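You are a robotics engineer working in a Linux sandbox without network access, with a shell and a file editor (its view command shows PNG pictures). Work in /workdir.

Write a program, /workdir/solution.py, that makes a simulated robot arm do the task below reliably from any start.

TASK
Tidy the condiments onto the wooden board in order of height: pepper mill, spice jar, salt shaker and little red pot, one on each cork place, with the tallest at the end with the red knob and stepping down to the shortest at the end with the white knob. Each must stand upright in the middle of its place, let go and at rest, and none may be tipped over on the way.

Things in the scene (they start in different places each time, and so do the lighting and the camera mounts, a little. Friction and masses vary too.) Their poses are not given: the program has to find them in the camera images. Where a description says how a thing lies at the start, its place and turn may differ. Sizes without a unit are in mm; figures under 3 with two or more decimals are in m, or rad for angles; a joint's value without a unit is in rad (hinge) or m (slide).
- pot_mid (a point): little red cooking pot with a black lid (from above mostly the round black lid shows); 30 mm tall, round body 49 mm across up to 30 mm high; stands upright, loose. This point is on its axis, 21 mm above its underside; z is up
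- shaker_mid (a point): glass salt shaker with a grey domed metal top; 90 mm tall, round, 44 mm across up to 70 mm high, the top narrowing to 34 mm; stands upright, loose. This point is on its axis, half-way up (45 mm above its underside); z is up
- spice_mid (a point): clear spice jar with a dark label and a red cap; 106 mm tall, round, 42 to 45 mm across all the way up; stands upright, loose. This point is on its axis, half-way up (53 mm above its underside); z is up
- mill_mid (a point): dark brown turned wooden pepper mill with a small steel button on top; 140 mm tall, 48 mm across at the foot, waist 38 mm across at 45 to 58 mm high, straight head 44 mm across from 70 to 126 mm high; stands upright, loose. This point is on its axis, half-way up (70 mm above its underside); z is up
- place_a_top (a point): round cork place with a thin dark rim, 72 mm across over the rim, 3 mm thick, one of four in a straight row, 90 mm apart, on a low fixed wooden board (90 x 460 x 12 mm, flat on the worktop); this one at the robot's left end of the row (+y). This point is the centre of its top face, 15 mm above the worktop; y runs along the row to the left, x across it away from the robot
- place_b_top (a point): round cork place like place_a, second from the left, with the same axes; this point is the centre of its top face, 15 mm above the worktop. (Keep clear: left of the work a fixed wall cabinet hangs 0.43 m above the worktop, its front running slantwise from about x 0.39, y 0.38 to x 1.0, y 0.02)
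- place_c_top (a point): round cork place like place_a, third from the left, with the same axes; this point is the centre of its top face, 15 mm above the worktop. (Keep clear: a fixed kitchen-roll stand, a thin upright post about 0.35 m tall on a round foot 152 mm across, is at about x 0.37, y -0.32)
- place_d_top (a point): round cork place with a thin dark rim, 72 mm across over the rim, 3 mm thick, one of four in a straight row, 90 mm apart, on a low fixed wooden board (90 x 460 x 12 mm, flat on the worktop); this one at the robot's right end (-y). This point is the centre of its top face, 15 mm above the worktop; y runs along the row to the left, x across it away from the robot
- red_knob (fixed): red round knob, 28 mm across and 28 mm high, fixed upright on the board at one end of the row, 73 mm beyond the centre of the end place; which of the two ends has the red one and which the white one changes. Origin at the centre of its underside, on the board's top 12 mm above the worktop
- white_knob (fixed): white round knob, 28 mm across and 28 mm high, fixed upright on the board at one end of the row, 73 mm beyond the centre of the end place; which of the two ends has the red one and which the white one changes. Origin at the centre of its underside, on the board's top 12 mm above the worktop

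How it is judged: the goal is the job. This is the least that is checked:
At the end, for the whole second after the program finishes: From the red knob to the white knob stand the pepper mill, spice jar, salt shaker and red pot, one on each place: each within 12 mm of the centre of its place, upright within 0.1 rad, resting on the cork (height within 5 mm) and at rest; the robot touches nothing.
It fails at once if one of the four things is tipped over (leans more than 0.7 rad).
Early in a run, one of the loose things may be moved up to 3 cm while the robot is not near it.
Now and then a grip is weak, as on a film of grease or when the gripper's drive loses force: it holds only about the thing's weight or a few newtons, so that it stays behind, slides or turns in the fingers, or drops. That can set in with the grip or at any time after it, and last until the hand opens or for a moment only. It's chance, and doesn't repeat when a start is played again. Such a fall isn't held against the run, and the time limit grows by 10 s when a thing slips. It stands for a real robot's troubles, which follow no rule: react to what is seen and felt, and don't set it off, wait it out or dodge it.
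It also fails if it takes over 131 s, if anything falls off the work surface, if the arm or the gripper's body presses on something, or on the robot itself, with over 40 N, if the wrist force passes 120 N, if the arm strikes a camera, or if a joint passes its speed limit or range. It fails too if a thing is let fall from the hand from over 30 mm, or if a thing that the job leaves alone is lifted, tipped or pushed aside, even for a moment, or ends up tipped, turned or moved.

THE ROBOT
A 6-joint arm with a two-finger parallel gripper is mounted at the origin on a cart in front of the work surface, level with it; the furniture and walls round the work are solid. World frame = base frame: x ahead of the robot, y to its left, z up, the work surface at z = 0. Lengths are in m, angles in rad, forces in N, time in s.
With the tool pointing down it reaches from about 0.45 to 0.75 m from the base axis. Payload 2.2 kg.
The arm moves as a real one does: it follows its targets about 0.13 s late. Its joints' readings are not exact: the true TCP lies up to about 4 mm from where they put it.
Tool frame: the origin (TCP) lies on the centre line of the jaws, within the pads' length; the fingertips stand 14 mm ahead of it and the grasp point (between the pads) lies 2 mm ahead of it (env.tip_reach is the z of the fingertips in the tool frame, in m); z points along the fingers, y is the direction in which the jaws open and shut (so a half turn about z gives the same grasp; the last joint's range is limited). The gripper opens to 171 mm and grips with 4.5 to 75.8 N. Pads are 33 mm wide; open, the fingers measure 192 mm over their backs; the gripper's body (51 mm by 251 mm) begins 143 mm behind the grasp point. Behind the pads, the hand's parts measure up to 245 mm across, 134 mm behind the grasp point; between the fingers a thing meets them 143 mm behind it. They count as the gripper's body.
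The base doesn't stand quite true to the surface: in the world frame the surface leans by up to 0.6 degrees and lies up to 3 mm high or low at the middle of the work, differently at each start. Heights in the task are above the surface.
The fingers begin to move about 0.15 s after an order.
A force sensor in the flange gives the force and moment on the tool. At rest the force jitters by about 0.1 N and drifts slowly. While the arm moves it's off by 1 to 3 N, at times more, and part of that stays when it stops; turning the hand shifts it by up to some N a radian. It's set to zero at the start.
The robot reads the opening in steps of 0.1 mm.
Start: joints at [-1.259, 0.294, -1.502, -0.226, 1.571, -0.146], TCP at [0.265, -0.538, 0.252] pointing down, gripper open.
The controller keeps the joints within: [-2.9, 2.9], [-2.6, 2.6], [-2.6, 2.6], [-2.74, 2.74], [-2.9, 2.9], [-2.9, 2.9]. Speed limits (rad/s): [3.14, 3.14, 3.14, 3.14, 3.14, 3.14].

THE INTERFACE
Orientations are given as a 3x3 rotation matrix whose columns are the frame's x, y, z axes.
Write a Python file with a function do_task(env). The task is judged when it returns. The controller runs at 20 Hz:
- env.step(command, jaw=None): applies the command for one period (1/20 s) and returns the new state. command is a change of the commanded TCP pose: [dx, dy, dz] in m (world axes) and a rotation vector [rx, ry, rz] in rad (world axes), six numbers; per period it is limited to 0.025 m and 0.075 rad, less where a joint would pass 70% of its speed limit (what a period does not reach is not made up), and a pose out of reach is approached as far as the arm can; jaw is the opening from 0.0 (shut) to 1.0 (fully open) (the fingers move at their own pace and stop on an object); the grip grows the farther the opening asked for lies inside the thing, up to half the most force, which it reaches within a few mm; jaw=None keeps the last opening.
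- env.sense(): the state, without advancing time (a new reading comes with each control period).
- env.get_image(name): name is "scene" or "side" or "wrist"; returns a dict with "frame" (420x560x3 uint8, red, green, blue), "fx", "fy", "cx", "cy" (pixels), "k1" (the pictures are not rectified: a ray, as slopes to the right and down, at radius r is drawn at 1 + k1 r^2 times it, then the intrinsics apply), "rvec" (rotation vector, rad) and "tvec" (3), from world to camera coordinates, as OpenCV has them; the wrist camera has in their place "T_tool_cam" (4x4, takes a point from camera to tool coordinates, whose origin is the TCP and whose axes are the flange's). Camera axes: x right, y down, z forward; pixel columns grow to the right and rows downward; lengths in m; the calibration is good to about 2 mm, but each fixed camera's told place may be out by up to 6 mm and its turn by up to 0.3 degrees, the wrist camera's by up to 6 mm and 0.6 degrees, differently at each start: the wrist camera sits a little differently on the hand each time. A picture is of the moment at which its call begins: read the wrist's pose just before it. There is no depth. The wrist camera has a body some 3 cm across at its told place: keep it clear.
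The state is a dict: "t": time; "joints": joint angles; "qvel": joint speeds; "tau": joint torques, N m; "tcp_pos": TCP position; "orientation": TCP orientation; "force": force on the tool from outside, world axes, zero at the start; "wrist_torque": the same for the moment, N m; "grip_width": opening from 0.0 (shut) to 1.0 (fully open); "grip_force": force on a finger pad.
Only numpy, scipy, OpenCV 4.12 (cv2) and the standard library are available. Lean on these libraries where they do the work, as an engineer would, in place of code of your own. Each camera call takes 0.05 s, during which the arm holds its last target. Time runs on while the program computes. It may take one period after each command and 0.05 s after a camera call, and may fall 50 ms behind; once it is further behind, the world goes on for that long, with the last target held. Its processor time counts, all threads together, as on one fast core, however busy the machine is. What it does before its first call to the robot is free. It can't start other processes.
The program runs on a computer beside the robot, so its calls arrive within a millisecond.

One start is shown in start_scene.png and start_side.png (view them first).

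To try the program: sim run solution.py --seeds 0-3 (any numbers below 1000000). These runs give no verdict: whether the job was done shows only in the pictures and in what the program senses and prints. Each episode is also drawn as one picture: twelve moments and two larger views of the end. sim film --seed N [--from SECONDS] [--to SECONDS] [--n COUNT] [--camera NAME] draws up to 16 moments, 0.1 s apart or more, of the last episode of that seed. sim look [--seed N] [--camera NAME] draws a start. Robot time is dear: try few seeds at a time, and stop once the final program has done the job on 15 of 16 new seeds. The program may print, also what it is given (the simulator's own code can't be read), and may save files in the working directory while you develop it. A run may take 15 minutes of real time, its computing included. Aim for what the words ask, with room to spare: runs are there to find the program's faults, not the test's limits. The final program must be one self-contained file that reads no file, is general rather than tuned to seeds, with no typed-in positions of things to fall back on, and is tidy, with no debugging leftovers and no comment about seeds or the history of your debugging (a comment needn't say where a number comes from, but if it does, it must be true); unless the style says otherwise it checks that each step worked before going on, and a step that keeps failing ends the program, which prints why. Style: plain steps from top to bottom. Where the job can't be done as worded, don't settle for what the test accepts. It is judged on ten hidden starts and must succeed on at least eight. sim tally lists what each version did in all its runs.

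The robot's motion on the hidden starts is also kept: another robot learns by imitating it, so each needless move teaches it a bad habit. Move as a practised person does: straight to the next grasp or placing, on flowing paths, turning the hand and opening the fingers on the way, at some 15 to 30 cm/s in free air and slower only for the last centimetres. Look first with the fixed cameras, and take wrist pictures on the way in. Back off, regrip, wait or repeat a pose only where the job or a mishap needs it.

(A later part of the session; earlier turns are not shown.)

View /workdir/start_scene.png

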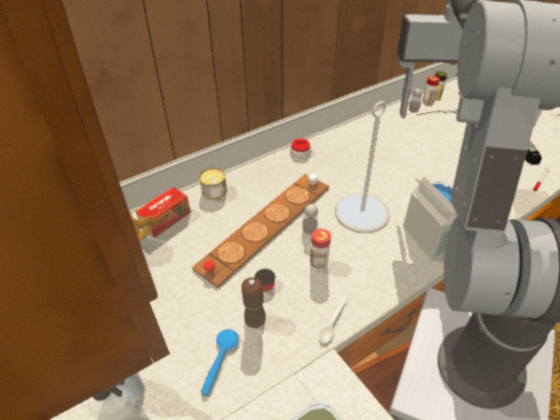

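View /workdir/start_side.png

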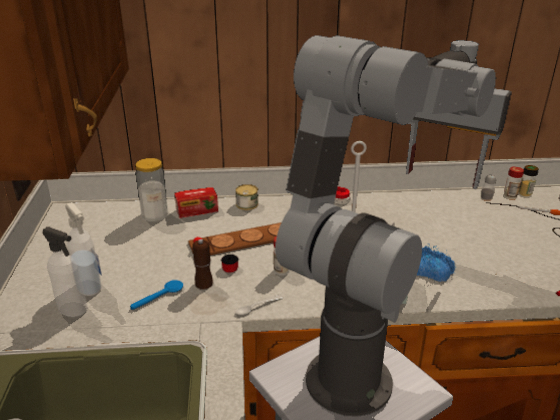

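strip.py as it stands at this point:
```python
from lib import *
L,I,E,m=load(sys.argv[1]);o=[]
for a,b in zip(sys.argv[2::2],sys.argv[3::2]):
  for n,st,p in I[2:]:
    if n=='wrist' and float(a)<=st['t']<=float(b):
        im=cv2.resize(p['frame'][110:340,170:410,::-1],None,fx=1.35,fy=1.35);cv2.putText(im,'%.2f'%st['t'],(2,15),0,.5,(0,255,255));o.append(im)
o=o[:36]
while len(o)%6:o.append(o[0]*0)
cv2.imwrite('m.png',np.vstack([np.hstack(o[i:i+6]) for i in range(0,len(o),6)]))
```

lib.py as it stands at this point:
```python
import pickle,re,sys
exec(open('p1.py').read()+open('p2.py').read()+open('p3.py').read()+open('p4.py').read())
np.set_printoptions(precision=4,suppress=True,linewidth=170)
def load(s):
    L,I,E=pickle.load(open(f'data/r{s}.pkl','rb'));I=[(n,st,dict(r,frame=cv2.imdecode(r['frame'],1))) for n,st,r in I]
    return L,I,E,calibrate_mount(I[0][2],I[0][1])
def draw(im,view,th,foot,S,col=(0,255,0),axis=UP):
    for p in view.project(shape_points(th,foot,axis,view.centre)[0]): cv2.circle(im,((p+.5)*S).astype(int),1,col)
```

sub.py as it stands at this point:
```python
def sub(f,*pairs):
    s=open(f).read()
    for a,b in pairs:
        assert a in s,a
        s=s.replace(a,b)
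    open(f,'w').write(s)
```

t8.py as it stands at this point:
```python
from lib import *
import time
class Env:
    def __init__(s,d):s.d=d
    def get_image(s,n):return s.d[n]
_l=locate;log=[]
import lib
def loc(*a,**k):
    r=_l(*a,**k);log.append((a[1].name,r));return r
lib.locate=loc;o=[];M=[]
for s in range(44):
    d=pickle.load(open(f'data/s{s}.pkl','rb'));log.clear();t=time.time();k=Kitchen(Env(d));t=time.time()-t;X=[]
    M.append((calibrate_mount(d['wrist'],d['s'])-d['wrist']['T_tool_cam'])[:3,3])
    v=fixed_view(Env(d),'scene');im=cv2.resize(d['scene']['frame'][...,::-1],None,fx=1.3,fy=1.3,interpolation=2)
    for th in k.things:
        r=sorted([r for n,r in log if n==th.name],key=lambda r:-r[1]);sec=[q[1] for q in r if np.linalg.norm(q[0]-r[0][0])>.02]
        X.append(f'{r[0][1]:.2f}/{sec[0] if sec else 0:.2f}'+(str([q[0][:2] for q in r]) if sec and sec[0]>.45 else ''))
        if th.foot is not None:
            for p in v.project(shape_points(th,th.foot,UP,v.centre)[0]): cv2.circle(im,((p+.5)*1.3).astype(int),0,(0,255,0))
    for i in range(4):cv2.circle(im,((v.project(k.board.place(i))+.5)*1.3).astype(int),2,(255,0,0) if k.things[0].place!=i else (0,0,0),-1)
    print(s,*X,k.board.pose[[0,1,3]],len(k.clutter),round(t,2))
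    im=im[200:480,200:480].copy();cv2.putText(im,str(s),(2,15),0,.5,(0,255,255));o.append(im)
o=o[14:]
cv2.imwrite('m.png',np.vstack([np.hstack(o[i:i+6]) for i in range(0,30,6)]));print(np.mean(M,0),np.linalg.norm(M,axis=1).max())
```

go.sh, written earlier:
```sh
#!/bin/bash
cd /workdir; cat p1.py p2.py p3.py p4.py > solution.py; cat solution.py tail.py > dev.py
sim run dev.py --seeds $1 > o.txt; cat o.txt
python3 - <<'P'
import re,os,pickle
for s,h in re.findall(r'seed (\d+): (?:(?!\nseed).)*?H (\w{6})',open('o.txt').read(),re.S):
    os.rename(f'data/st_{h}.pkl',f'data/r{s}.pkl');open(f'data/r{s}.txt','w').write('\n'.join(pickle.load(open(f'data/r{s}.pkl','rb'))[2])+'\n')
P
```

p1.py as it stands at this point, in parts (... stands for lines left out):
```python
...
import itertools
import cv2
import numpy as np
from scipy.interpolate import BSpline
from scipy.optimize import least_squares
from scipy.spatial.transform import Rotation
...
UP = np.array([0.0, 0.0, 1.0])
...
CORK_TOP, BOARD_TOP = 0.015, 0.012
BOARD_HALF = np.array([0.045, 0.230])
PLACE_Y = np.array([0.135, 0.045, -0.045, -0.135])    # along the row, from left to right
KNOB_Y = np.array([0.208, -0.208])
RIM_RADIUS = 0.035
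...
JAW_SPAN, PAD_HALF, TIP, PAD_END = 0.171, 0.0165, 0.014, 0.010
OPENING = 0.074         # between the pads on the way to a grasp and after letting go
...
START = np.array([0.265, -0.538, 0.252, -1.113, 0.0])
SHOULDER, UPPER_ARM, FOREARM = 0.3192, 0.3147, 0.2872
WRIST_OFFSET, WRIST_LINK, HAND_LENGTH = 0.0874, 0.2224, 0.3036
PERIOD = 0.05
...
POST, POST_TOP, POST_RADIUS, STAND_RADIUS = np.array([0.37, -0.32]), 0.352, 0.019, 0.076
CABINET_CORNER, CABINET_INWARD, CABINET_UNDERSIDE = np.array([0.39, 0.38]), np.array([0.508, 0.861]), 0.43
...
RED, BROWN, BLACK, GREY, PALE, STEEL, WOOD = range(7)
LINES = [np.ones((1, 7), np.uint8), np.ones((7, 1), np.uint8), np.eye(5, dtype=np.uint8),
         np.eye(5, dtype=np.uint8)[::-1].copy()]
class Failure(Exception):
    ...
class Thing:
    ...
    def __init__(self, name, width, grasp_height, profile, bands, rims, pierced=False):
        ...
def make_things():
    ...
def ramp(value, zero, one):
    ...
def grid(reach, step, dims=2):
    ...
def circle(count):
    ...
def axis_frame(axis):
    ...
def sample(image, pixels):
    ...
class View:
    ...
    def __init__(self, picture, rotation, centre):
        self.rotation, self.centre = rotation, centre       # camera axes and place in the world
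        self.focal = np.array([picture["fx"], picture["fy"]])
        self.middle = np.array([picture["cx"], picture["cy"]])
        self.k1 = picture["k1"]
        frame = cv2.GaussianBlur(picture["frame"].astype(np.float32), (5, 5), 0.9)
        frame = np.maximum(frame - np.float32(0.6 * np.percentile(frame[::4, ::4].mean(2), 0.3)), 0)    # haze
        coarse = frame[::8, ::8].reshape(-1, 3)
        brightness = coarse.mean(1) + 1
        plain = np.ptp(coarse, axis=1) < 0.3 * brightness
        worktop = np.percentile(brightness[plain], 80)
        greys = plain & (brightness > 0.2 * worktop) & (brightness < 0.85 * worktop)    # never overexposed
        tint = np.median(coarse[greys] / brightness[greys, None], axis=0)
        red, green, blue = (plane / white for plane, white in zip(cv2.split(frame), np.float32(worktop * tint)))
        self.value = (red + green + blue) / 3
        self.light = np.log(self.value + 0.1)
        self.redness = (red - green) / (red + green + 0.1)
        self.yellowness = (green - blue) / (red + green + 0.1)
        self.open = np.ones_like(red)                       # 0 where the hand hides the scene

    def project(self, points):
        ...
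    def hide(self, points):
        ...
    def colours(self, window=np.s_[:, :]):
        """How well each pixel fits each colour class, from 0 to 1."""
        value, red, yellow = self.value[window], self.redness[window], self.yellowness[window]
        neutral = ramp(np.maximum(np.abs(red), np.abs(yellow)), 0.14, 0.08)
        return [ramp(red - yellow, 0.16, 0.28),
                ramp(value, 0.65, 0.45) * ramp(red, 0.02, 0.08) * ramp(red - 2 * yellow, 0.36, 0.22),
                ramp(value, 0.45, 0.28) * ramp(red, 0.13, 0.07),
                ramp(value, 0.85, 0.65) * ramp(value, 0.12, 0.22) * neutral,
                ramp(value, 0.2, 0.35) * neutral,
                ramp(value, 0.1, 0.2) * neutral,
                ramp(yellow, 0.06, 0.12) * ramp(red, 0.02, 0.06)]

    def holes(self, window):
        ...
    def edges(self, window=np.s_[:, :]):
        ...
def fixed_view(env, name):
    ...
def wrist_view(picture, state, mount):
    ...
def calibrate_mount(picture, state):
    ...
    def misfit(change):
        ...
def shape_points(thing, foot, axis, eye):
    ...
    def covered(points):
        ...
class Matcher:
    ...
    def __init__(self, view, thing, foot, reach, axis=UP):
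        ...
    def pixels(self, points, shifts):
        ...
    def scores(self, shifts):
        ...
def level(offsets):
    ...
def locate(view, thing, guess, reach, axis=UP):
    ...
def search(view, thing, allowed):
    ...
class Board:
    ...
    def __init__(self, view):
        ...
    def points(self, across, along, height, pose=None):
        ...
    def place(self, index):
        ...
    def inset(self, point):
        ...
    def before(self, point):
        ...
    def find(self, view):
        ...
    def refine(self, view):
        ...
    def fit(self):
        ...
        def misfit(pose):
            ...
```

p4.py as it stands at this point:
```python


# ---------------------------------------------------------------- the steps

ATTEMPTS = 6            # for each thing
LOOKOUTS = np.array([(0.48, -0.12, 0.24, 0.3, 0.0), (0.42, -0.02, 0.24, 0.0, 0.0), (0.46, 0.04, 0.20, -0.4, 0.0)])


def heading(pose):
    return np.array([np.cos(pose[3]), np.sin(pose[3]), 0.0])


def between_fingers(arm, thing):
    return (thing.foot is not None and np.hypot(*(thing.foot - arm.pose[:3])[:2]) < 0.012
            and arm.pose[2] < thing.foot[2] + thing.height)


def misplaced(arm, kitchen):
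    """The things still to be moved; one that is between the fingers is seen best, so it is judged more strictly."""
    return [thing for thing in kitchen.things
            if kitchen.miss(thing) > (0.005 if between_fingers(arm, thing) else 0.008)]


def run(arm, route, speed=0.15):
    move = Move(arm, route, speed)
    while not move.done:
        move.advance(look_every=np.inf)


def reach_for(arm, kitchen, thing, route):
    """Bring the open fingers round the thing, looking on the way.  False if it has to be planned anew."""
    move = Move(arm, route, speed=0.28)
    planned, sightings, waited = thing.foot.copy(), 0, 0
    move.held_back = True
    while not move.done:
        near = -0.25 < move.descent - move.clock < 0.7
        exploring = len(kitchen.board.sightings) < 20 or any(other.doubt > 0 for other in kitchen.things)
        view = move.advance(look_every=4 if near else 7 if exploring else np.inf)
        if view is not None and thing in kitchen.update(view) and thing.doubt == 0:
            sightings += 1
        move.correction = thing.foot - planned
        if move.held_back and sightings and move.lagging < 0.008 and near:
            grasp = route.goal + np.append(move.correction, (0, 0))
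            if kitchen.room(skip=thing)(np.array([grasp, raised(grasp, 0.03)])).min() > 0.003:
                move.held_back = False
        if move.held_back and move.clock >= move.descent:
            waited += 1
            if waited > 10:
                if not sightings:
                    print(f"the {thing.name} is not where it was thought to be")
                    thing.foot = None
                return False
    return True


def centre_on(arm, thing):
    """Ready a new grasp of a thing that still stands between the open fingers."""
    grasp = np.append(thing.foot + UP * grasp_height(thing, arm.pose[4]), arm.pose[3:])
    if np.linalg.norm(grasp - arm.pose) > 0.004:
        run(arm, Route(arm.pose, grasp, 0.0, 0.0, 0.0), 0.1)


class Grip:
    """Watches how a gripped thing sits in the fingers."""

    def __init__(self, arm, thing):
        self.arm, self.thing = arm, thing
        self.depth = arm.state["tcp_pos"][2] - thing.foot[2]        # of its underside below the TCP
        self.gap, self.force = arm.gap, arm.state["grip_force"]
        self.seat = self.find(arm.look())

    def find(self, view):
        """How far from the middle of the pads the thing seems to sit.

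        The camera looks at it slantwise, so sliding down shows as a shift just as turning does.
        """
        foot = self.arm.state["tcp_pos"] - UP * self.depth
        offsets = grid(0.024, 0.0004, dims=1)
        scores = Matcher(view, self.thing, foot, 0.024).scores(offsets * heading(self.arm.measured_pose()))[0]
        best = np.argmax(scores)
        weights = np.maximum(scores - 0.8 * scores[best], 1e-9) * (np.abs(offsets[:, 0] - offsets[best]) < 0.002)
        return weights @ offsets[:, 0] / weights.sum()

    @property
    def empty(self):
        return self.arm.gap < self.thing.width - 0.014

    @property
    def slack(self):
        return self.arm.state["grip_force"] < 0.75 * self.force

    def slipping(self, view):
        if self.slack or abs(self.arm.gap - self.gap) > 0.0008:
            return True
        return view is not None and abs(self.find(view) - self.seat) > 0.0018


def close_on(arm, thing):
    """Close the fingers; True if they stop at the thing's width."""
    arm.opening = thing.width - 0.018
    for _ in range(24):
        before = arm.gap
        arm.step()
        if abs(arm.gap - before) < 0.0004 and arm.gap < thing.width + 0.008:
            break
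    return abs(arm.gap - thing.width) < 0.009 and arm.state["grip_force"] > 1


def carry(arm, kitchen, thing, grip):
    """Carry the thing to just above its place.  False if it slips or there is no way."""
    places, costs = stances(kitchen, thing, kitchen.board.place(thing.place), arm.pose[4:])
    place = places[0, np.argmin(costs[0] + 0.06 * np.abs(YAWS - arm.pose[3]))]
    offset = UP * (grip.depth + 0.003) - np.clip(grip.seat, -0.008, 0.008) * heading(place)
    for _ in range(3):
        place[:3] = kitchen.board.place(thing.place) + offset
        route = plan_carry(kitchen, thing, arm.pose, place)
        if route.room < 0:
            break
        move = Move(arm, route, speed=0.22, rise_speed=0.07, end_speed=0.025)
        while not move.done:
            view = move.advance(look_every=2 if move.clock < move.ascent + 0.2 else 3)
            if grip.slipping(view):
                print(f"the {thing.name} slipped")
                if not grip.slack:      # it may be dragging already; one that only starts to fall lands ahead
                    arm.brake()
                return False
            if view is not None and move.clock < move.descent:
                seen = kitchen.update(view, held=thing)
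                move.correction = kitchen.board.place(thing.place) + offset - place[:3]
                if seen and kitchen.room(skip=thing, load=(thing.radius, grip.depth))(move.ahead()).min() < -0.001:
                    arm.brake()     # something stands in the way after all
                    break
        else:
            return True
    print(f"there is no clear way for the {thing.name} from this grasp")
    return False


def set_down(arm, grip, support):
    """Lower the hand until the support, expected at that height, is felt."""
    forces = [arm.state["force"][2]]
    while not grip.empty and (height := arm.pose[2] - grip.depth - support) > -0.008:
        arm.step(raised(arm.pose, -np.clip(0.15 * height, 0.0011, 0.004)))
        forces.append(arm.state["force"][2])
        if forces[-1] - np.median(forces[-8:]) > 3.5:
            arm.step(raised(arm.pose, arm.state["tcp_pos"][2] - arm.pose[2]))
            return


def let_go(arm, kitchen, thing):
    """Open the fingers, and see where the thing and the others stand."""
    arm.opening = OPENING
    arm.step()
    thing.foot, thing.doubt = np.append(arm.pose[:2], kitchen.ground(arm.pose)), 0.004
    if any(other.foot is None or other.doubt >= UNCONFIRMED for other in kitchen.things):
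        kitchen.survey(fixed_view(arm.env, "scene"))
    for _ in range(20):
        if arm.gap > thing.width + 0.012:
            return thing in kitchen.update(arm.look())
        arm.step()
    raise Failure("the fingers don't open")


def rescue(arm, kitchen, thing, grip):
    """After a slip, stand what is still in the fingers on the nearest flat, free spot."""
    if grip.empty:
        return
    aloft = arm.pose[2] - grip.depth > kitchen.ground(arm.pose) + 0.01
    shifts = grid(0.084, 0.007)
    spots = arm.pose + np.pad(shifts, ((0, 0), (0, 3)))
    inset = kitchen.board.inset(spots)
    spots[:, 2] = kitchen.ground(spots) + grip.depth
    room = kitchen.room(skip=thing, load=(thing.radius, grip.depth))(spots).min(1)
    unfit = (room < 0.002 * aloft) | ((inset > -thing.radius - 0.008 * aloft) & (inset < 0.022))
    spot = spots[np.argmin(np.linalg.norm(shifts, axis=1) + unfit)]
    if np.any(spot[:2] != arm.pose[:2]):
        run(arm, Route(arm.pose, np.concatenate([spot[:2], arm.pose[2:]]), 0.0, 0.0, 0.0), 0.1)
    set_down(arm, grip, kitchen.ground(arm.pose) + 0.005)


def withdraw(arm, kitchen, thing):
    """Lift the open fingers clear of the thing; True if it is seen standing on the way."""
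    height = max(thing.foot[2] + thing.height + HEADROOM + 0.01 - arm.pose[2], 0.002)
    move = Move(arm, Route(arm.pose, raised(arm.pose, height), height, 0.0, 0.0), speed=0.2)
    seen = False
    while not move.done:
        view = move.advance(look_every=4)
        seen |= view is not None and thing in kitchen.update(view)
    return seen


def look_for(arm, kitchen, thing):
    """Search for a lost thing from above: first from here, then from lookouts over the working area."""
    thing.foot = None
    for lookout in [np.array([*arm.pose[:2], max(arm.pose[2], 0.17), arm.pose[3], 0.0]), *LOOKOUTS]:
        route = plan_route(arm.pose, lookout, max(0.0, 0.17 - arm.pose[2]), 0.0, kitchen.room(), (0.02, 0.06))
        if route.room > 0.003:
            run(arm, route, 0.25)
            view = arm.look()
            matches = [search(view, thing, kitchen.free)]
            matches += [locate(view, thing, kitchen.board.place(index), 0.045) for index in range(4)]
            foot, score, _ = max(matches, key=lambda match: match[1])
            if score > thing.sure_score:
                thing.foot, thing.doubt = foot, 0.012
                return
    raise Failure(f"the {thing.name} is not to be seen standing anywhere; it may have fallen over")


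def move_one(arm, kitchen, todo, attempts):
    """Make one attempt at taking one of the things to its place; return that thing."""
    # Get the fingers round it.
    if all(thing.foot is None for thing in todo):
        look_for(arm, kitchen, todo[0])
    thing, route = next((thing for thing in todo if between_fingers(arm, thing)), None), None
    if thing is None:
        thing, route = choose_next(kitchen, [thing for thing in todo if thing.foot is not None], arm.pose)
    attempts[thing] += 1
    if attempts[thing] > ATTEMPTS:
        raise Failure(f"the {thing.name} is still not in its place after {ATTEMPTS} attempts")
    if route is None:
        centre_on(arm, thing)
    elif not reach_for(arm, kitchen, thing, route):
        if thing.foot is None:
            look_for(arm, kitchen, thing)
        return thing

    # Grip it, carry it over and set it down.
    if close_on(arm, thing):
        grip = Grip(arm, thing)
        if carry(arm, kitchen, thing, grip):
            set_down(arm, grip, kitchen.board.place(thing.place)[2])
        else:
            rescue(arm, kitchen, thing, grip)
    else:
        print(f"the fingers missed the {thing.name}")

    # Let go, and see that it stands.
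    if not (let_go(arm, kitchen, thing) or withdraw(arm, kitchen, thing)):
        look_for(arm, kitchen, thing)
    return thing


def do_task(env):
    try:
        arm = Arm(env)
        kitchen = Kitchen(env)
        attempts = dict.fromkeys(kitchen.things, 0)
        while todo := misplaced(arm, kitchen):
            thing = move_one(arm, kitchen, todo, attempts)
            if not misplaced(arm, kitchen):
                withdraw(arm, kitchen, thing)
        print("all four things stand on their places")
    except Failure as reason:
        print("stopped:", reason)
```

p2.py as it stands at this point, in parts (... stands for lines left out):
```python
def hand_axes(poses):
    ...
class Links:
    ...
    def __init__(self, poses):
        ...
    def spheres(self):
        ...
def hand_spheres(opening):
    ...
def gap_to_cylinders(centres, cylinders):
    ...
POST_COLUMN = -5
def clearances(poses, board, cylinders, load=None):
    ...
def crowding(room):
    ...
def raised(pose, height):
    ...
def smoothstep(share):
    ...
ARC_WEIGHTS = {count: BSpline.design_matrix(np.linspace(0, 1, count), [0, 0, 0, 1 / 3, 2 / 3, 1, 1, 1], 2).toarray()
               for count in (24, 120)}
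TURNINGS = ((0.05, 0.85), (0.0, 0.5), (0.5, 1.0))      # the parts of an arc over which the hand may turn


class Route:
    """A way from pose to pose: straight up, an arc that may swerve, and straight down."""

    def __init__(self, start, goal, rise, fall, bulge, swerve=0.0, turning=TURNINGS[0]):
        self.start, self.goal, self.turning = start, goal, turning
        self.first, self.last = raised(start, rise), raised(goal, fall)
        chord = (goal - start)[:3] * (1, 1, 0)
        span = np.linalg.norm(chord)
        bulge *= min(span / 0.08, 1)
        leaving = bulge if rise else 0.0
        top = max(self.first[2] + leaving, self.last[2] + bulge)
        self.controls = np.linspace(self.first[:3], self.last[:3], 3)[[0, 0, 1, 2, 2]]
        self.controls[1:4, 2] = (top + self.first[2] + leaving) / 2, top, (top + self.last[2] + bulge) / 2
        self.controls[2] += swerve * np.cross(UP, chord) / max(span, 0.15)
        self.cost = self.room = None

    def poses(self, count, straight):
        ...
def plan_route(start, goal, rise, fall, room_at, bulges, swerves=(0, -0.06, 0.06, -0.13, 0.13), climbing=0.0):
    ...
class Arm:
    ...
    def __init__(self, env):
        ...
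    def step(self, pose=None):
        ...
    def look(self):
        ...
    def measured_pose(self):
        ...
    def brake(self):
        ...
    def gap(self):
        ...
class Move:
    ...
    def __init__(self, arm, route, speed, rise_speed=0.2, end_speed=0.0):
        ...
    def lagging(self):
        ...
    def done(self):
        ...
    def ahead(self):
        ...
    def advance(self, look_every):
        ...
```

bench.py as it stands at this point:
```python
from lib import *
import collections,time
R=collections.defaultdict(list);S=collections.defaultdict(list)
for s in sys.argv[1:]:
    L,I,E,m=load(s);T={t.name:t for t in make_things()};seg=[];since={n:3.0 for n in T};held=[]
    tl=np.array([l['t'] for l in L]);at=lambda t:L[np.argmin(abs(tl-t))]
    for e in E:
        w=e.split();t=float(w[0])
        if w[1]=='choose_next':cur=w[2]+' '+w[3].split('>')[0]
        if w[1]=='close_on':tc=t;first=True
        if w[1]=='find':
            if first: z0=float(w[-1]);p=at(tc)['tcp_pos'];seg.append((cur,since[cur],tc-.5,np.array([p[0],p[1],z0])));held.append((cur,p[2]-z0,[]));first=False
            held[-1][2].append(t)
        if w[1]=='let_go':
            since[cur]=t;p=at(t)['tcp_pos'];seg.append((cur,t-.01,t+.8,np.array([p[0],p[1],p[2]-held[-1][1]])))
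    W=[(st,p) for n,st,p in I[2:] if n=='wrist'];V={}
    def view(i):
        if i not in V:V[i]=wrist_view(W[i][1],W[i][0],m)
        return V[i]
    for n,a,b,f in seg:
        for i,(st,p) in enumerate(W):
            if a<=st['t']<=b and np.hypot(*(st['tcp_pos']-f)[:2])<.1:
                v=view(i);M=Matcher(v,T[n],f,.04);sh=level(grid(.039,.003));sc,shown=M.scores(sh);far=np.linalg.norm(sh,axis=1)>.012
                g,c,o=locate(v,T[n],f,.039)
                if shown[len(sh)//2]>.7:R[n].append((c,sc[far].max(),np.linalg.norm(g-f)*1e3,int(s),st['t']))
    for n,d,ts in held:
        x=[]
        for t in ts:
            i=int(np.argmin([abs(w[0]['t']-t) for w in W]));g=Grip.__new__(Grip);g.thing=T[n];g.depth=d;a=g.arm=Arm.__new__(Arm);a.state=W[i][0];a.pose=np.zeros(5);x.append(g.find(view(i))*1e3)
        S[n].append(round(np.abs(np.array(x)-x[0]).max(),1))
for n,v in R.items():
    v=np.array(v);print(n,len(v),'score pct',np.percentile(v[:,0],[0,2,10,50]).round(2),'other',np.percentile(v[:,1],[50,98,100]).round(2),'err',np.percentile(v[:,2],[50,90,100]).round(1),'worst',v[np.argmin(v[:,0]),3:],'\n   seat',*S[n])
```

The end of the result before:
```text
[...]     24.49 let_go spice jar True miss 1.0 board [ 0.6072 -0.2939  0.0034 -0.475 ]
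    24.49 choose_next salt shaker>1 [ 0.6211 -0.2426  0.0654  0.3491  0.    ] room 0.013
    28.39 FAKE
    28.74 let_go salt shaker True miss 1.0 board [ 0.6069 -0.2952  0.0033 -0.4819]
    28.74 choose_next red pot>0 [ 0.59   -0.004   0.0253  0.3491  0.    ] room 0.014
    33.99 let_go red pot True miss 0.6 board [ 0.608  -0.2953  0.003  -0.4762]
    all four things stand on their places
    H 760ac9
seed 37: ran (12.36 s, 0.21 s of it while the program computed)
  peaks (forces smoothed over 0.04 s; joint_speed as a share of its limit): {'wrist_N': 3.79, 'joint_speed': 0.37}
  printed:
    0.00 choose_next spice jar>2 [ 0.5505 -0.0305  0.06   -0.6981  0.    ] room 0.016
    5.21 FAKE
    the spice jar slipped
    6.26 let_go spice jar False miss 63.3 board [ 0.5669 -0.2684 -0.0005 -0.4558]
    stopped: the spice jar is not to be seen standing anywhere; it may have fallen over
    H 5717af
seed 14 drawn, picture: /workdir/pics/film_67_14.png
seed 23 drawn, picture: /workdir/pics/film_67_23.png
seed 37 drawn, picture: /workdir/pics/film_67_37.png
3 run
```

```bash
cd /workdir; python3 strip.py 14 21.3 23.2 28.8 30.5 ; cp m.png ma.png;  python3 strip.py 37 5 7.2;  python3 -c "
import cv2,numpy as np
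cv2.imwrite('m.png',np.vstack([cv2.imread(f) for f in('ma.png','m.png')]))"; awk '$1>27 && $1<31' data/r14.txt | grep -v "jar\|shaker"; python3 - <<'E'
from lib import *
for s,a,b in((23,3.5,4.3),(23,17.4,18.1)):
    for l in load(s)[0]:
        if a<l['t']<b:print(round(l['t'],2),round(l['grip_force'],1),round(l['grip_width']*171,1),l['tcp_pos'],l['force'])
E
```

View /workdir/m.png

```text
27.19 find -1.2 F 37.9 gap 46.1 z 0.0411
27.39 find -1.4 F 37.9 gap 46.1 z 0.0406
27.59 find -1.3 F 37.9 gap 46.1 z 0.0395
27.79 find -1.4 F 37.9 gap 46.1 z 0.0379
27.99 find -1.4 F 37.9 gap 46.1 z 0.0357
28.19 find -1.4 F 37.9 gap 46.1 z 0.0316
28.39 find -1.7 F 37.9 gap 46.1 z 0.0253
28.59 set_down height 2.5
28.94 locate red pot [ 0.5447 -0.3521  0.0151] d [ 0.  -2.5] 0.49 1.00
28.94 let_go red pot False miss 1.8 board [ 0.5758 -0.22    0.0001 -0.2315]
29.19 locate red pot [ 0.5452 -0.3521  0.0151] d [ 0.5 -2.5] 0.45 1.00
29.44 locate red pot [ 0.5447 -0.3516  0.0151] d [ 0. -2.] 0.45 1.00
30.44 locate red pot [ 0.47  -0.381  0.   ] d [ 0. -3.] 0.25 0.42
30.44 locate red pot [ 0.509 -0.224  0.   ] d [-1. -2.] 0.12 1.00
30.44 locate red pot [ 0.438 -0.114  0.   ] d [-4.  4.] 0.09 0.49
30.44 locate red pot [ 0.5903 -0.137   0.0151] d [-16.5 -48. ] 0.05 0.22
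30.44 locate red pot [ 0.5883 -0.1792  0.0151] d [ 2.  -2.5] 0.19 0.94
30.44 locate red pot [ 0.5713 -0.2608  0.0151] d [5.5 3.5] 0.31 1.00
30.44 locate red pot [ 0.5448 -0.3515  0.0151] d [-0.5  0.5] 0.59 1.00
30.44 plan_carry [ 0.6068 -0.089   0.0951  0.6981  0.    ] room 0.030 h 0.029
30.44 choose_next pepper mill>0 [ 0.571  -0.0641  0.0954  0.6981  0.    ] room 0.012
30.84 locate red pot [ 0.5443 -0.3515  0.0151] d [-0.5  0. ] 0.72 1.00
3.54 0.0 74.0 [ 0.4152 -0.1467  0.0869] [-0.7453  1.3474  0.1689]
3.59 0.0 74.0 [ 0.4151 -0.1468  0.0858] [-0.9947  0.8526  0.1209]
3.64 0.0 74.0 [ 0.4149 -0.1469  0.0851] [-0.896   0.57   -0.0634]
3.69 0.0 71.2 [ 0.415 -0.147  0.085] [-1.3419  0.8368  0.0379]
3.74 0.0 66.2 [ 0.4151 -0.1472  0.085 ] [-1.0084  0.6146  0.2485]
3.79 0.0 60.2 [ 0.4152 -0.1473  0.085 ] [-0.9995  0.9227 -0.059 ]
3.84 0.0 54.0 [ 0.4151 -0.1473  0.0849] [-0.8882  0.4432 -0.1542]
3.89 0.0 47.8 [ 0.415  -0.1473  0.0848] [-0.839   0.5754  0.0548]
3.94 38.0 43.2 [ 0.415  -0.1472  0.0847] [-0.3297  0.7716  0.728 ]
3.99 37.9 43.2 [ 0.415  -0.1472  0.0847] [-0.7515  1.0307  1.7506]
4.09 28.4 43.2 [ 0.4151 -0.1472  0.0847] [-0.2741  0.7445  1.1207]
4.14 5.9 43.3 [ 0.4149 -0.1472  0.0845] [-0.3055  1.003   0.7197]
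4.19 4.1 43.4 [ 0.4149 -0.1472  0.0845] [0.0022 1.0131 0.3543]
4.24 3.9 43.4 [ 0.415  -0.1473  0.0844] [-0.5512  1.1262  1.0929]
4.29 3.9 43.4 [ 0.415  -0.1473  0.0837] [-0.4391  0.6684  0.3528]
17.44 37.9 43.7 [0.4597 0.0358 0.0647] [-6.788   5.8876  2.5633]
17.54 8.5 43.3 [0.4569 0.0359 0.0659] [-7.3883  5.1431 -2.5351]
17.59 37.9 43.0 [0.4569 0.0361 0.0682] [-6.6516  5.6513 -2.622 ]
17.64 37.9 43.0 [0.4583 0.0358 0.0715] [-7.159   5.3243 -1.0585]
17.69 37.9 43.0 [0.4604 0.0358 0.0739] [-6.8756  5.9736  0.9442]
17.74 37.9 43.0 [0.4605 0.0356 0.0739] [-6.3152  4.3764 -0.4799]
17.79 37.9 43.0 [0.4594 0.0358 0.0727] [-7.6092  5.5474 -2.3473]
17.84 37.9 43.0 [0.4595 0.0359 0.0717] [-7.4351  5.7571 -1.3197]
17.89 37.9 43.0 [0.4597 0.0357 0.0705] [-7.2017  5.2258 -1.7746]
17.94 37.9 43.0 [0.4594 0.0358 0.0692] [-6.4386  5.4027 -1.1854]
17.99 37.9 43.0 [0.4592 0.0358 0.0678] [-7.0682  5.6747 -1.358 ]
18.04 37.9 43.0 [0.4591 0.0357 0.0667] [-9.6541  6.2057 12.8185]
18.09 37.9 43.0 [0.4604 0.0357 0.0666] [-9.5473  5.8034 10.91  ]
```

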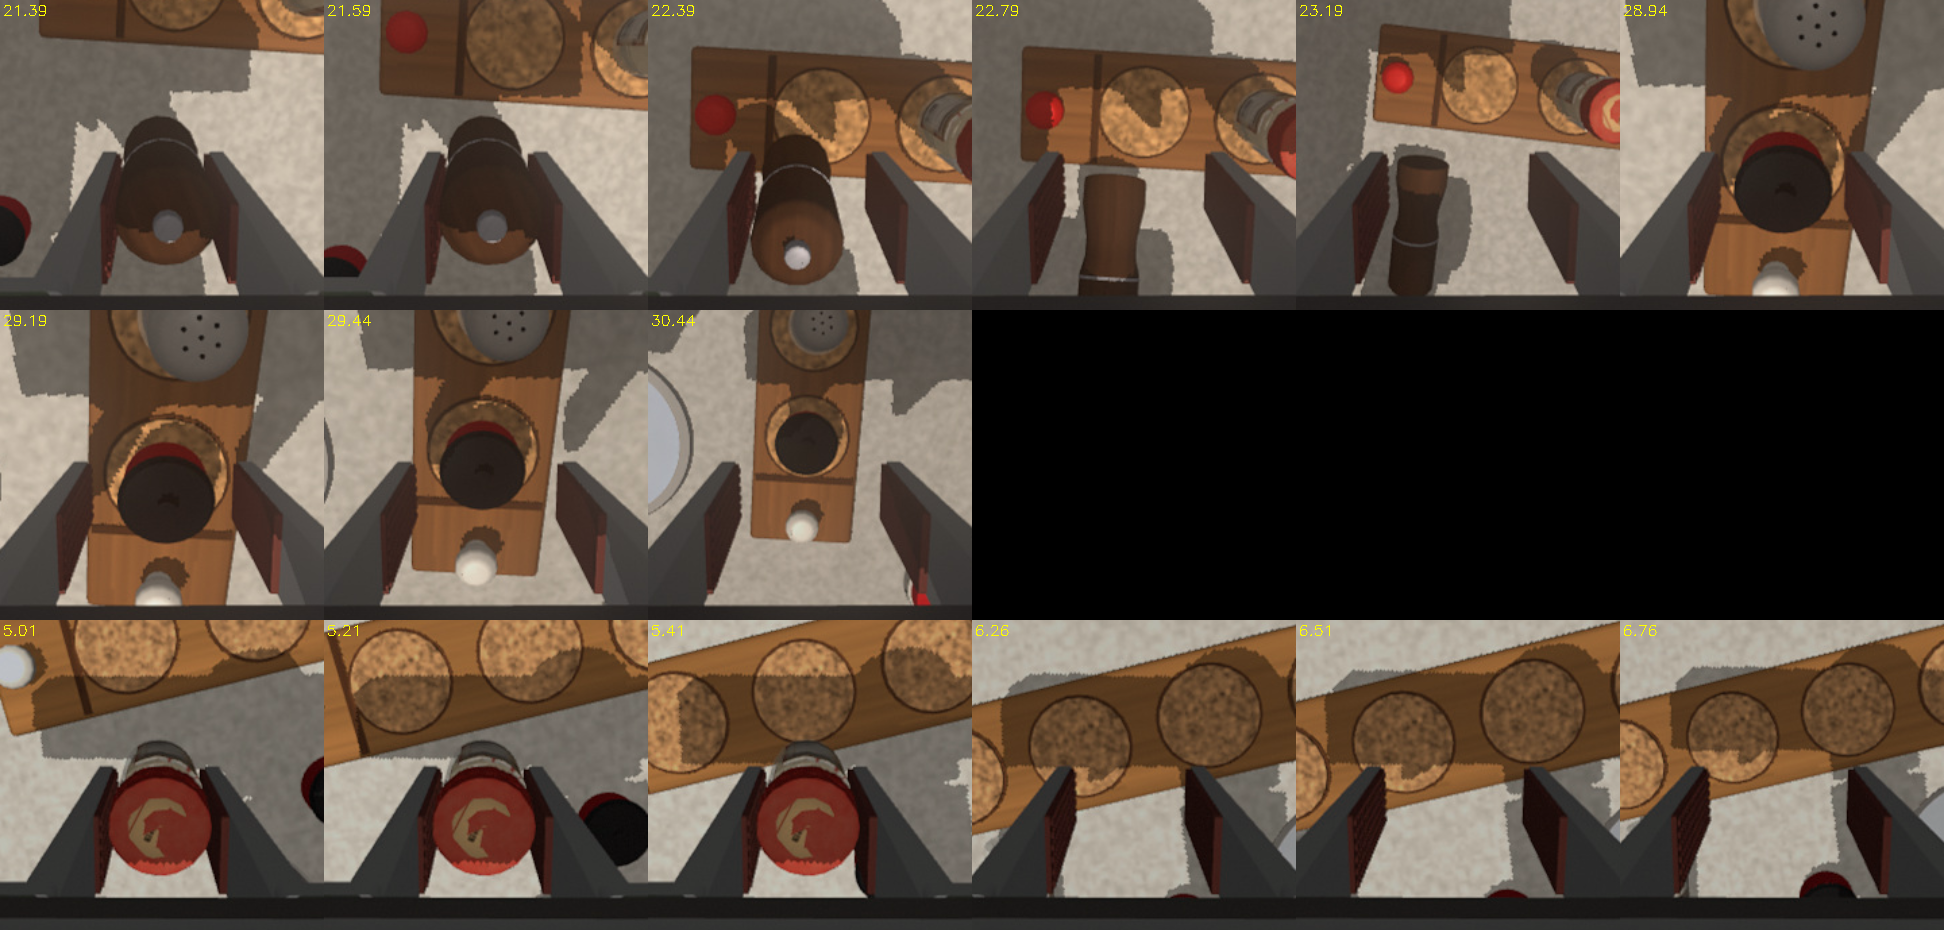

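```bash
cd /workdir; export OMP_NUM_THREADS=1; python3 - <<'E'
from lib import *
for s,a,b in((2,13.6,14.1),(2,29.25,29.7)):
    print([(round(l['grip_force'],1),round(l['grip_width']*171,1)) for l in load(s)[0] if a<l['t']<b])
E
python3 - <<'E'
from sub import sub
sub('p1.py',("""        frame = np.maximum(frame - np.float32(0.6 * np.percentile(frame[::4, ::4].mean(2), 0.3)), 0)    # haze
""",""),
("""        red, green, blue = (plane / white for plane, white in zip(cv2.split(frame), np.float32(worktop * tint)))
""","""        haze = 0.6 * np.percentile(frame[::4, ::4].mean(2), 0.3)
        red, green, blue = (np.maximum(plane - black, 0) / span for plane, black, span
                            in zip(cv2.split(frame), np.float32(haze * tint), np.float32((worktop - haze) * tint)))
"""),("ramp(red, 0.13, 0.07)","ramp(red, 0.16, 0.09)"))
sub('p4.py',("""    @property
    def slack(self):
        return self.arm.state["grip_force"] < 0.75 * self.force

    def slipping(self, view):
        if self.slack or abs(self.arm.gap - self.gap) > 0.0008:
""","""    def slipping(self, view):
        \"\"\"Call once a period: True if the force stays down, the gap changes or the thing is seen to shift.\"\"\"
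        was_slack, self.slack = self.slack, self.arm.state["grip_force"] < 0.75 * self.force
        if (was_slack and self.slack) or abs(self.arm.gap - self.gap) > 0.0012:
"""),("        self.seat = self.find","        self.slack = False\n        self.seat = self.find"),
("""    return (thing.foot is not None and np.hypot(*(thing.foot - arm.pose[:3])[:2]) < 0.012
            and arm.pose[2] < thing.foot[2] + thing.height)
""","""    if thing.foot is None or arm.pose[2] > thing.foot[2] + thing.height:
        return False
    offset = thing.foot - arm.pose[:3]
    return abs(offset @ heading(arm.pose)) < 0.03 and abs(offset @ np.cross(UP, heading(arm.pose))) < 0.014
"""),
('''def centre_on(arm, thing):
    """Ready a new grasp of a thing that still stands between the open fingers."""
    grasp = np.append(thing.foot + UP * grasp_height(thing, arm.pose[4]), arm.pose[3:])
    if np.linalg.norm(grasp - arm.pose) > 0.004:
        run(arm, Route(arm.pose, grasp, 0.0, 0.0, 0.0), 0.1)
''','''def centre_on(arm, kitchen, thing):
    """Ready a new grasp of a thing that still stands between the open fingers, if there is room for it."""
    grasp = np.append(thing.foot + UP * grasp_height(thing, arm.pose[4]), arm.pose[3:])
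    if kitchen.room(skip=thing)(grasp[None]).min() < 0.002:
        return False
    if np.linalg.norm(grasp - arm.pose) > 0.004:
        run(arm, Route(arm.pose, grasp), 0.1)
    return True
'''),
("Route(arm.pose, np.concatenate([spot[:2], arm.pose[2:]]), 0.0, 0.0, 0.0)","Route(arm.pose, np.concatenate([spot[:2], arm.pose[2:]]))"),
("height), height, 0.0, 0.0), speed","height), rise=height), speed"),
("""    thing, route = next((thing for thing in todo if between_fingers(arm, thing)), None), None
    if thing is None:
""","""    thing = next((thing for thing in todo if between_fingers(arm, thing)), None)
    ready = thing is not None and attempts[thing] < 3 and centre_on(arm, kitchen, thing)
    if not ready:
"""),
("""    if route is None:
        centre_on(arm, thing)
    elif not reach_for""","""    if not ready and not reach_for"""))
sub('p2.py',("goal, rise, fall, bulge, swerve=0.0","goal, rise=0.0, fall=0.0, bulge=0.0, swerve=0.0"))
sub('bench.py',("if w[1]=='choose_next'","if w[1]=='FAKE':break\n        if w[1]=='choose_next'"),("held.append((cur,p[2]-z0,[]))","held.append((cur,p[2]-z0,[]))"))
E
python3 t8.py | python3 -c "
import sys,re,numpy as np
A=np.array([[float(x) for p in re.findall(r'(\d\.\d\d)/(\d\.\d\d)',l) for x in p] for l in sys.stdin if '/' in l]);print(A[:,::2].min(0),np.sort(A[:,1::2],0)[-3:])"; python3 bench.py 0 1 2 4 5 6 7 ; ./go.sh 100-107
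```

```text
[(37.5, 38.3), (37.5, 38.3), (13.1, 38.6), (8.2, 38.3), (8.2, 37.7), (8.2, 37.8), (8.2, 38.3), (8.2, 38.9)]
[(37.9, 43.1), (37.9, 43.1), (11.9, 43.3), (5.0, 43.4), (4.9, 43.4), (4.9, 43.4), (4.9, 43.4)]
[0.55 0.6  0.46 0.36] [[0.36 0.41 0.5  0.23]
 [0.4  0.44 0.67 0.26]
 [0.53 0.44 0.68 0.26]]
pepper mill 38 score pct [0.81 0.82 0.88 0.97] other [0.2  0.31 0.32] err [1.1 1.8 2.2] worst [0.     7.3417] 
   seat 0.4 0.3 0.3 0.3 0.7 0.6 0.3
spice jar 68 score pct [0.71 0.78 0.8  0.86] other [0.3  0.43 0.43] err [1.1 2.1 2.8] worst [ 2.     27.7917] 
   seat 0.7 0.2 0.1 0.2 0.4 0.1 0.4 0.5
salt shaker 62 score pct [0.63 0.85 0.96 1.07] other [0.42 0.5  0.58] err [1.1 2.7 3.5] worst [ 0.     14.3417] 
   seat 0.4 0.3 0.5 0.1 0.2 0.6 0.3 0.5
red pot 119 score pct [0.18 0.41 0.73 1.04] other [0.23 0.42 0.43] err [ 1.4  3.8 49. ] worst [7.     4.8917] 
   seat 0.2 0.3 0.3 0.2 0.2 0.2 0.2 0.4
seed 100: ran (26.19 s, 0.34 s of it while the program computed)
  peaks (forces smoothed over 0.04 s; joint_speed as a share of its limit): {'wrist_N': 14.28, 'joint_speed': 0.42}
  printed:
    0.00 choose_next pepper mill>3 [ 0.4535 -0.21    0.08    0.      0.    ] room 0.014
    5.84 let_go pepper mill True miss 0.4 board [ 0.5939 -0.2221  0.0026 -0.4402]
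    5.84 choose_next spice jar>2 [0.423  0.032  0.0628 0.1745 0.    ] room 0.013
    12.64 let_go spice jar True miss 0.9 board [ 0.5949 -0.2225  0.0021 -0.4363]
    12.64 choose_next salt shaker>1 [0.5085 0.0505 0.0493 0.1745 0.    ] room 0.015
    18.64 let_go salt shaker True miss 2.4 board [ 0.5954 -0.2218  0.0016 -0.4345]
    18.64 choose_next red pot>0 [ 0.4215 -0.072   0.024   0.3491  0.    ] room 0.014
    24.19 let_go red pot True miss 1.0 board [ 0.5929 -0.2183  0.0012 -0.4668]
    all four things stand on their places
    H bdcfc8
seed 101: ran (30.62 s, 0.37 s of it while the program computed)
  peaks (forces smoothed over 0.04 s; joint_speed as a share of its limit): {'wrist_N': 10.43, 'joint_speed': 0.36}
  printed:
    0.00 choose_next red pot>3 [ 0.457  -0.1745  0.0227  0.6981  0.1745] room 0.013
    6.47 let_go red pot True miss 1.2 board [ 0.5836 -0.2107  0.0005 -0.3068]
    6.47 choose_next salt shaker>2 [0.4305 0.1145 0.0476 0.6981 0.    ] room 0.013
    13.82 let_go salt shaker True miss 0.6 board [ 0.5836 -0.2115 -0.0003 -0.309 ]
    13.82 choose_next spice jar>1 [ 0.5235 -0.0155  0.0598  0.6981  0.    ] room 0.016
    the spice jar slipped
    19.22 let_go spice jar True miss 107.9 board [ 0.5839 -0.2122 -0.0008 -0.3125]
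    21.77 let_go spice jar True miss 0.1 board [ 0.584  -0.2121 -0.001  -0.3125]
    21.77 choose_next pepper mill>0 [ 0.4915 -0.0545  0.0794  0.6981  0.    ] room 0.014
    the pepper mill slipped
    25.67 let_go pepper mill True miss 137.6 board [ 0.5837 -0.2121 -0.0011 -0.3144]
    28.37 let_go pepper mill True miss 1.1 board [ 0.584  -0.2116 -0.0013 -0.3125]
    all four things stand on their places
    H 87afc2
seed 102: ran (28.24 s, 0.39 s of it while the program computed)
  peaks (forces smoothed over 0.04 s; joint_speed as a share of its limit): {'wrist_N': 11.99, 'joint_speed': 0.41}
  printed:
    0.00 choose_next red pot>3 [ 0.485  -0.194   0.0227  0.3491  0.1745] room 0.013
    6.78 let_go red pot True miss 1.0 board [ 0.6201 -0.2284 -0.0014 -0.4586]
    6.78 choose_next salt shaker>2 [ 0.428  -0.016   0.0459  0.6981  0.    ] room 0.012
    13.18 let_go salt shaker True miss 3.2 board [ 0.6206 -0.2293 -0.0017 -0.4572]
    13.18 choose_next spice jar>1 [0.4355 0.1185 0.0584 0.6981 0.    ] room 0.011
    20.33 let_go spice jar True miss 1.0 board [ 0.6202 -0.2296 -0.0018 -0.459 ]
    20.33 choose_next pepper mill>0 [0.505  0.013  0.0783 0.6981 0.    ] room 0.014
    25.93 let_go pepper mill True miss 1.4 board [ 0.6204 -0.2296 -0.0018 -0.4589]
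    all four things stand on their places
    H a7e791
seed 103: ran (33.66 s, 0.61 s of it while the program computed)
  peaks (forces smoothed over 0.04 s; joint_speed as a share of its limit): {'wrist_N': 13.71, 'joint_speed': 0.4}
  printed:
    0.00 choose_next red pot>3 [ 0.519   0.0325  0.0255 -1.0472  0.4189] room 0.013
    the red pot is not where it was thought to be
    5.51 choose_next red pot>3 [ 0.535   0.064   0.0255 -1.0472  0.4189] room 0.013
    11.26 let_go red pot False miss 0.9 board [ 0.5822 -0.2588 -0.0018 -0.3676]
    13.51 choose_next salt shaker>2 [ 0.4445  0.1115  0.0464 -1.2217  0.    ] room 0.017
    20.91 let_go salt shaker True miss 0.7 board [ 0.5823 -0.258  -0.0027 -0.3657]
    20.91 choose_next spice jar>1 [ 0.4875 -0.11    0.0574 -0.5236  0.    ] room 0.013
    26.26 let_go spice jar True miss 0.8 board [ 0.581  -0.2594 -0.0028 -0.3652]
    26.26 choose_next pepper mill>0 [ 0.4625 -0.212   0.0772 -0.1745  0.    ] room 0.014
    31.41 let_go pepper mill True miss 0.6 board [ 0.5806 -0.2602 -0.0029 -0.366 ]
    all four things stand on their places
    H d8aba3
seed 104: ran (28.6 s, 0.35 s of it while the program computed)
  peaks (forces smoothed over 0.04 s; joint_speed as a share of its limit): {'wrist_N': 12.7, 'joint_speed': 0.39}
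  printed:
    0.00 choose_next pepper mill>3 [ 0.4655 -0.1415  0.08   -0.6981  0.    ] room 0.014
    6.28 let_go pepper mill True miss 1.1 board [ 0.6337 -0.1749 -0.0011 -0.3918]
    6.28 choose_next spice jar>2 [ 0.4695  0.104   0.0589 -0.3491  0.    ] room 0.013
    13.32 let_go spice jar True miss 1.5 board [ 0.634  -0.1757 -0.0012 -0.392 ]
    13.32 choose_next salt shaker>1 [0.5385 0.0025 0.0458 0.     0.    ] room 0.015
    18.77 let_go salt shaker True miss 1.6 board [ 0.6347 -0.1764 -0.0013 -0.3919]
    18.77 choose_next red pot>0 [ 0.4765 -0.0205  0.0207  0.3491  0.    ] room 0.014
    24.07 let_go red pot False miss 1.1 board [ 0.635  -0.1771 -0.0014 -0.3932]
    all four things stand on their places
    H 8f63b9
seed 105: ran (27.89 s, 0.44 s of it while the program computed)
  peaks (forces smoothed over 0.04 s; joint_speed as a share of its limit): {'wrist_N': 13.79, 'joint_speed': 0.45}
  printed:
    0.00 choose_next red pot>3 [0.5025 0.0475 0.0227 0.3491 0.1745] room 0.013
    7.99 let_go red pot True miss 0.6 board [ 0.6153 -0.1793  0.0038 -0.3892]
    7.99 choose_next salt shaker>2 [0.4035 0.069  0.0512 0.6981 0.1745] room 0.012
    14.84 let_go salt shaker True miss 1.2 board [ 0.6155 -0.1793  0.0032 -0.3843]
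    14.84 choose_next spice jar>1 [ 0.467  -0.0905  0.0632  0.6981  0.    ] room 0.016
    19.94 let_go spice jar True miss 0.9 board [ 0.615  -0.1789  0.0029 -0.3935]
    19.94 choose_next pepper mill>0 [ 0.4865 -0.2045  0.0837  0.6981  0.    ] room 0.014
    25.64 let_go pepper mill True miss 0.9 board [ 0.6152 -0.1785  0.0027 -0.3929]
    all four things stand on their places
    H bcb0c8
seed 106: ran (1.67 s, 0.17 s of it while the program computed)
  peaks (forces smoothed over 0.04 s; joint_speed as a share of its limit): {'wrist_N': 0.1, 'joint_speed': 0.0}
  printed:
    stopped: the board is not to be seen
    H e5f47e
seed 107: ran (27.79 s, 0.34 s of it while the program computed)
  peaks (forces smoothed over 0.04 s; joint_speed as a share of its limit): {'wrist_N': 12.65, 'joint_speed': 0.36}
  printed:
    0.00 choose_next red pot>3 [ 0.6     0.054   0.0255 -1.0472  0.4189] room 0.013
    8.24 let_go red pot True miss 0.3 board [ 0.5897 -0.2537  0.002  -0.2718]
    8.24 choose_next salt shaker>2 [ 0.385  -0.1755  0.0488  0.3491  0.1745] room 0.013
    14.64 let_go salt shaker True miss 1.0 board [ 0.5887 -0.2546  0.0014 -0.2758]
    14.64 choose_next spice jar>1 [ 0.462  -0.1075  0.0615  0.6981  0.    ] room 0.015
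    19.84 let_go spice jar True miss 0.8 board [ 0.5879 -0.255   0.0009 -0.2723]
    19.84 choose_next pepper mill>0 [0.468  0.041  0.081  0.6981 0.    ] room 0.014
    25.54 let_go pepper mill True miss 1.3 board [ 0.5884 -0.2549  0.0002 -0.2708]
    all four things stand on their places
    H 4e0580
seed 100 drawn, picture: /workdir/pics/film_75_100.png
seed 101 drawn, picture: /workdir/pics/film_75_101.png
seed 102 drawn, picture: /workdir/pics/film_75_102.png
seed 103 drawn, picture: /workdir/pics/film_75_103.png
seed 104 drawn, picture: /workdir/pics/film_75_104.png
seed 105 drawn, picture: /workdir/pics/film_75_105.png
seed 107 drawn, picture: /workdir/pics/film_75_107.png
8 run
```

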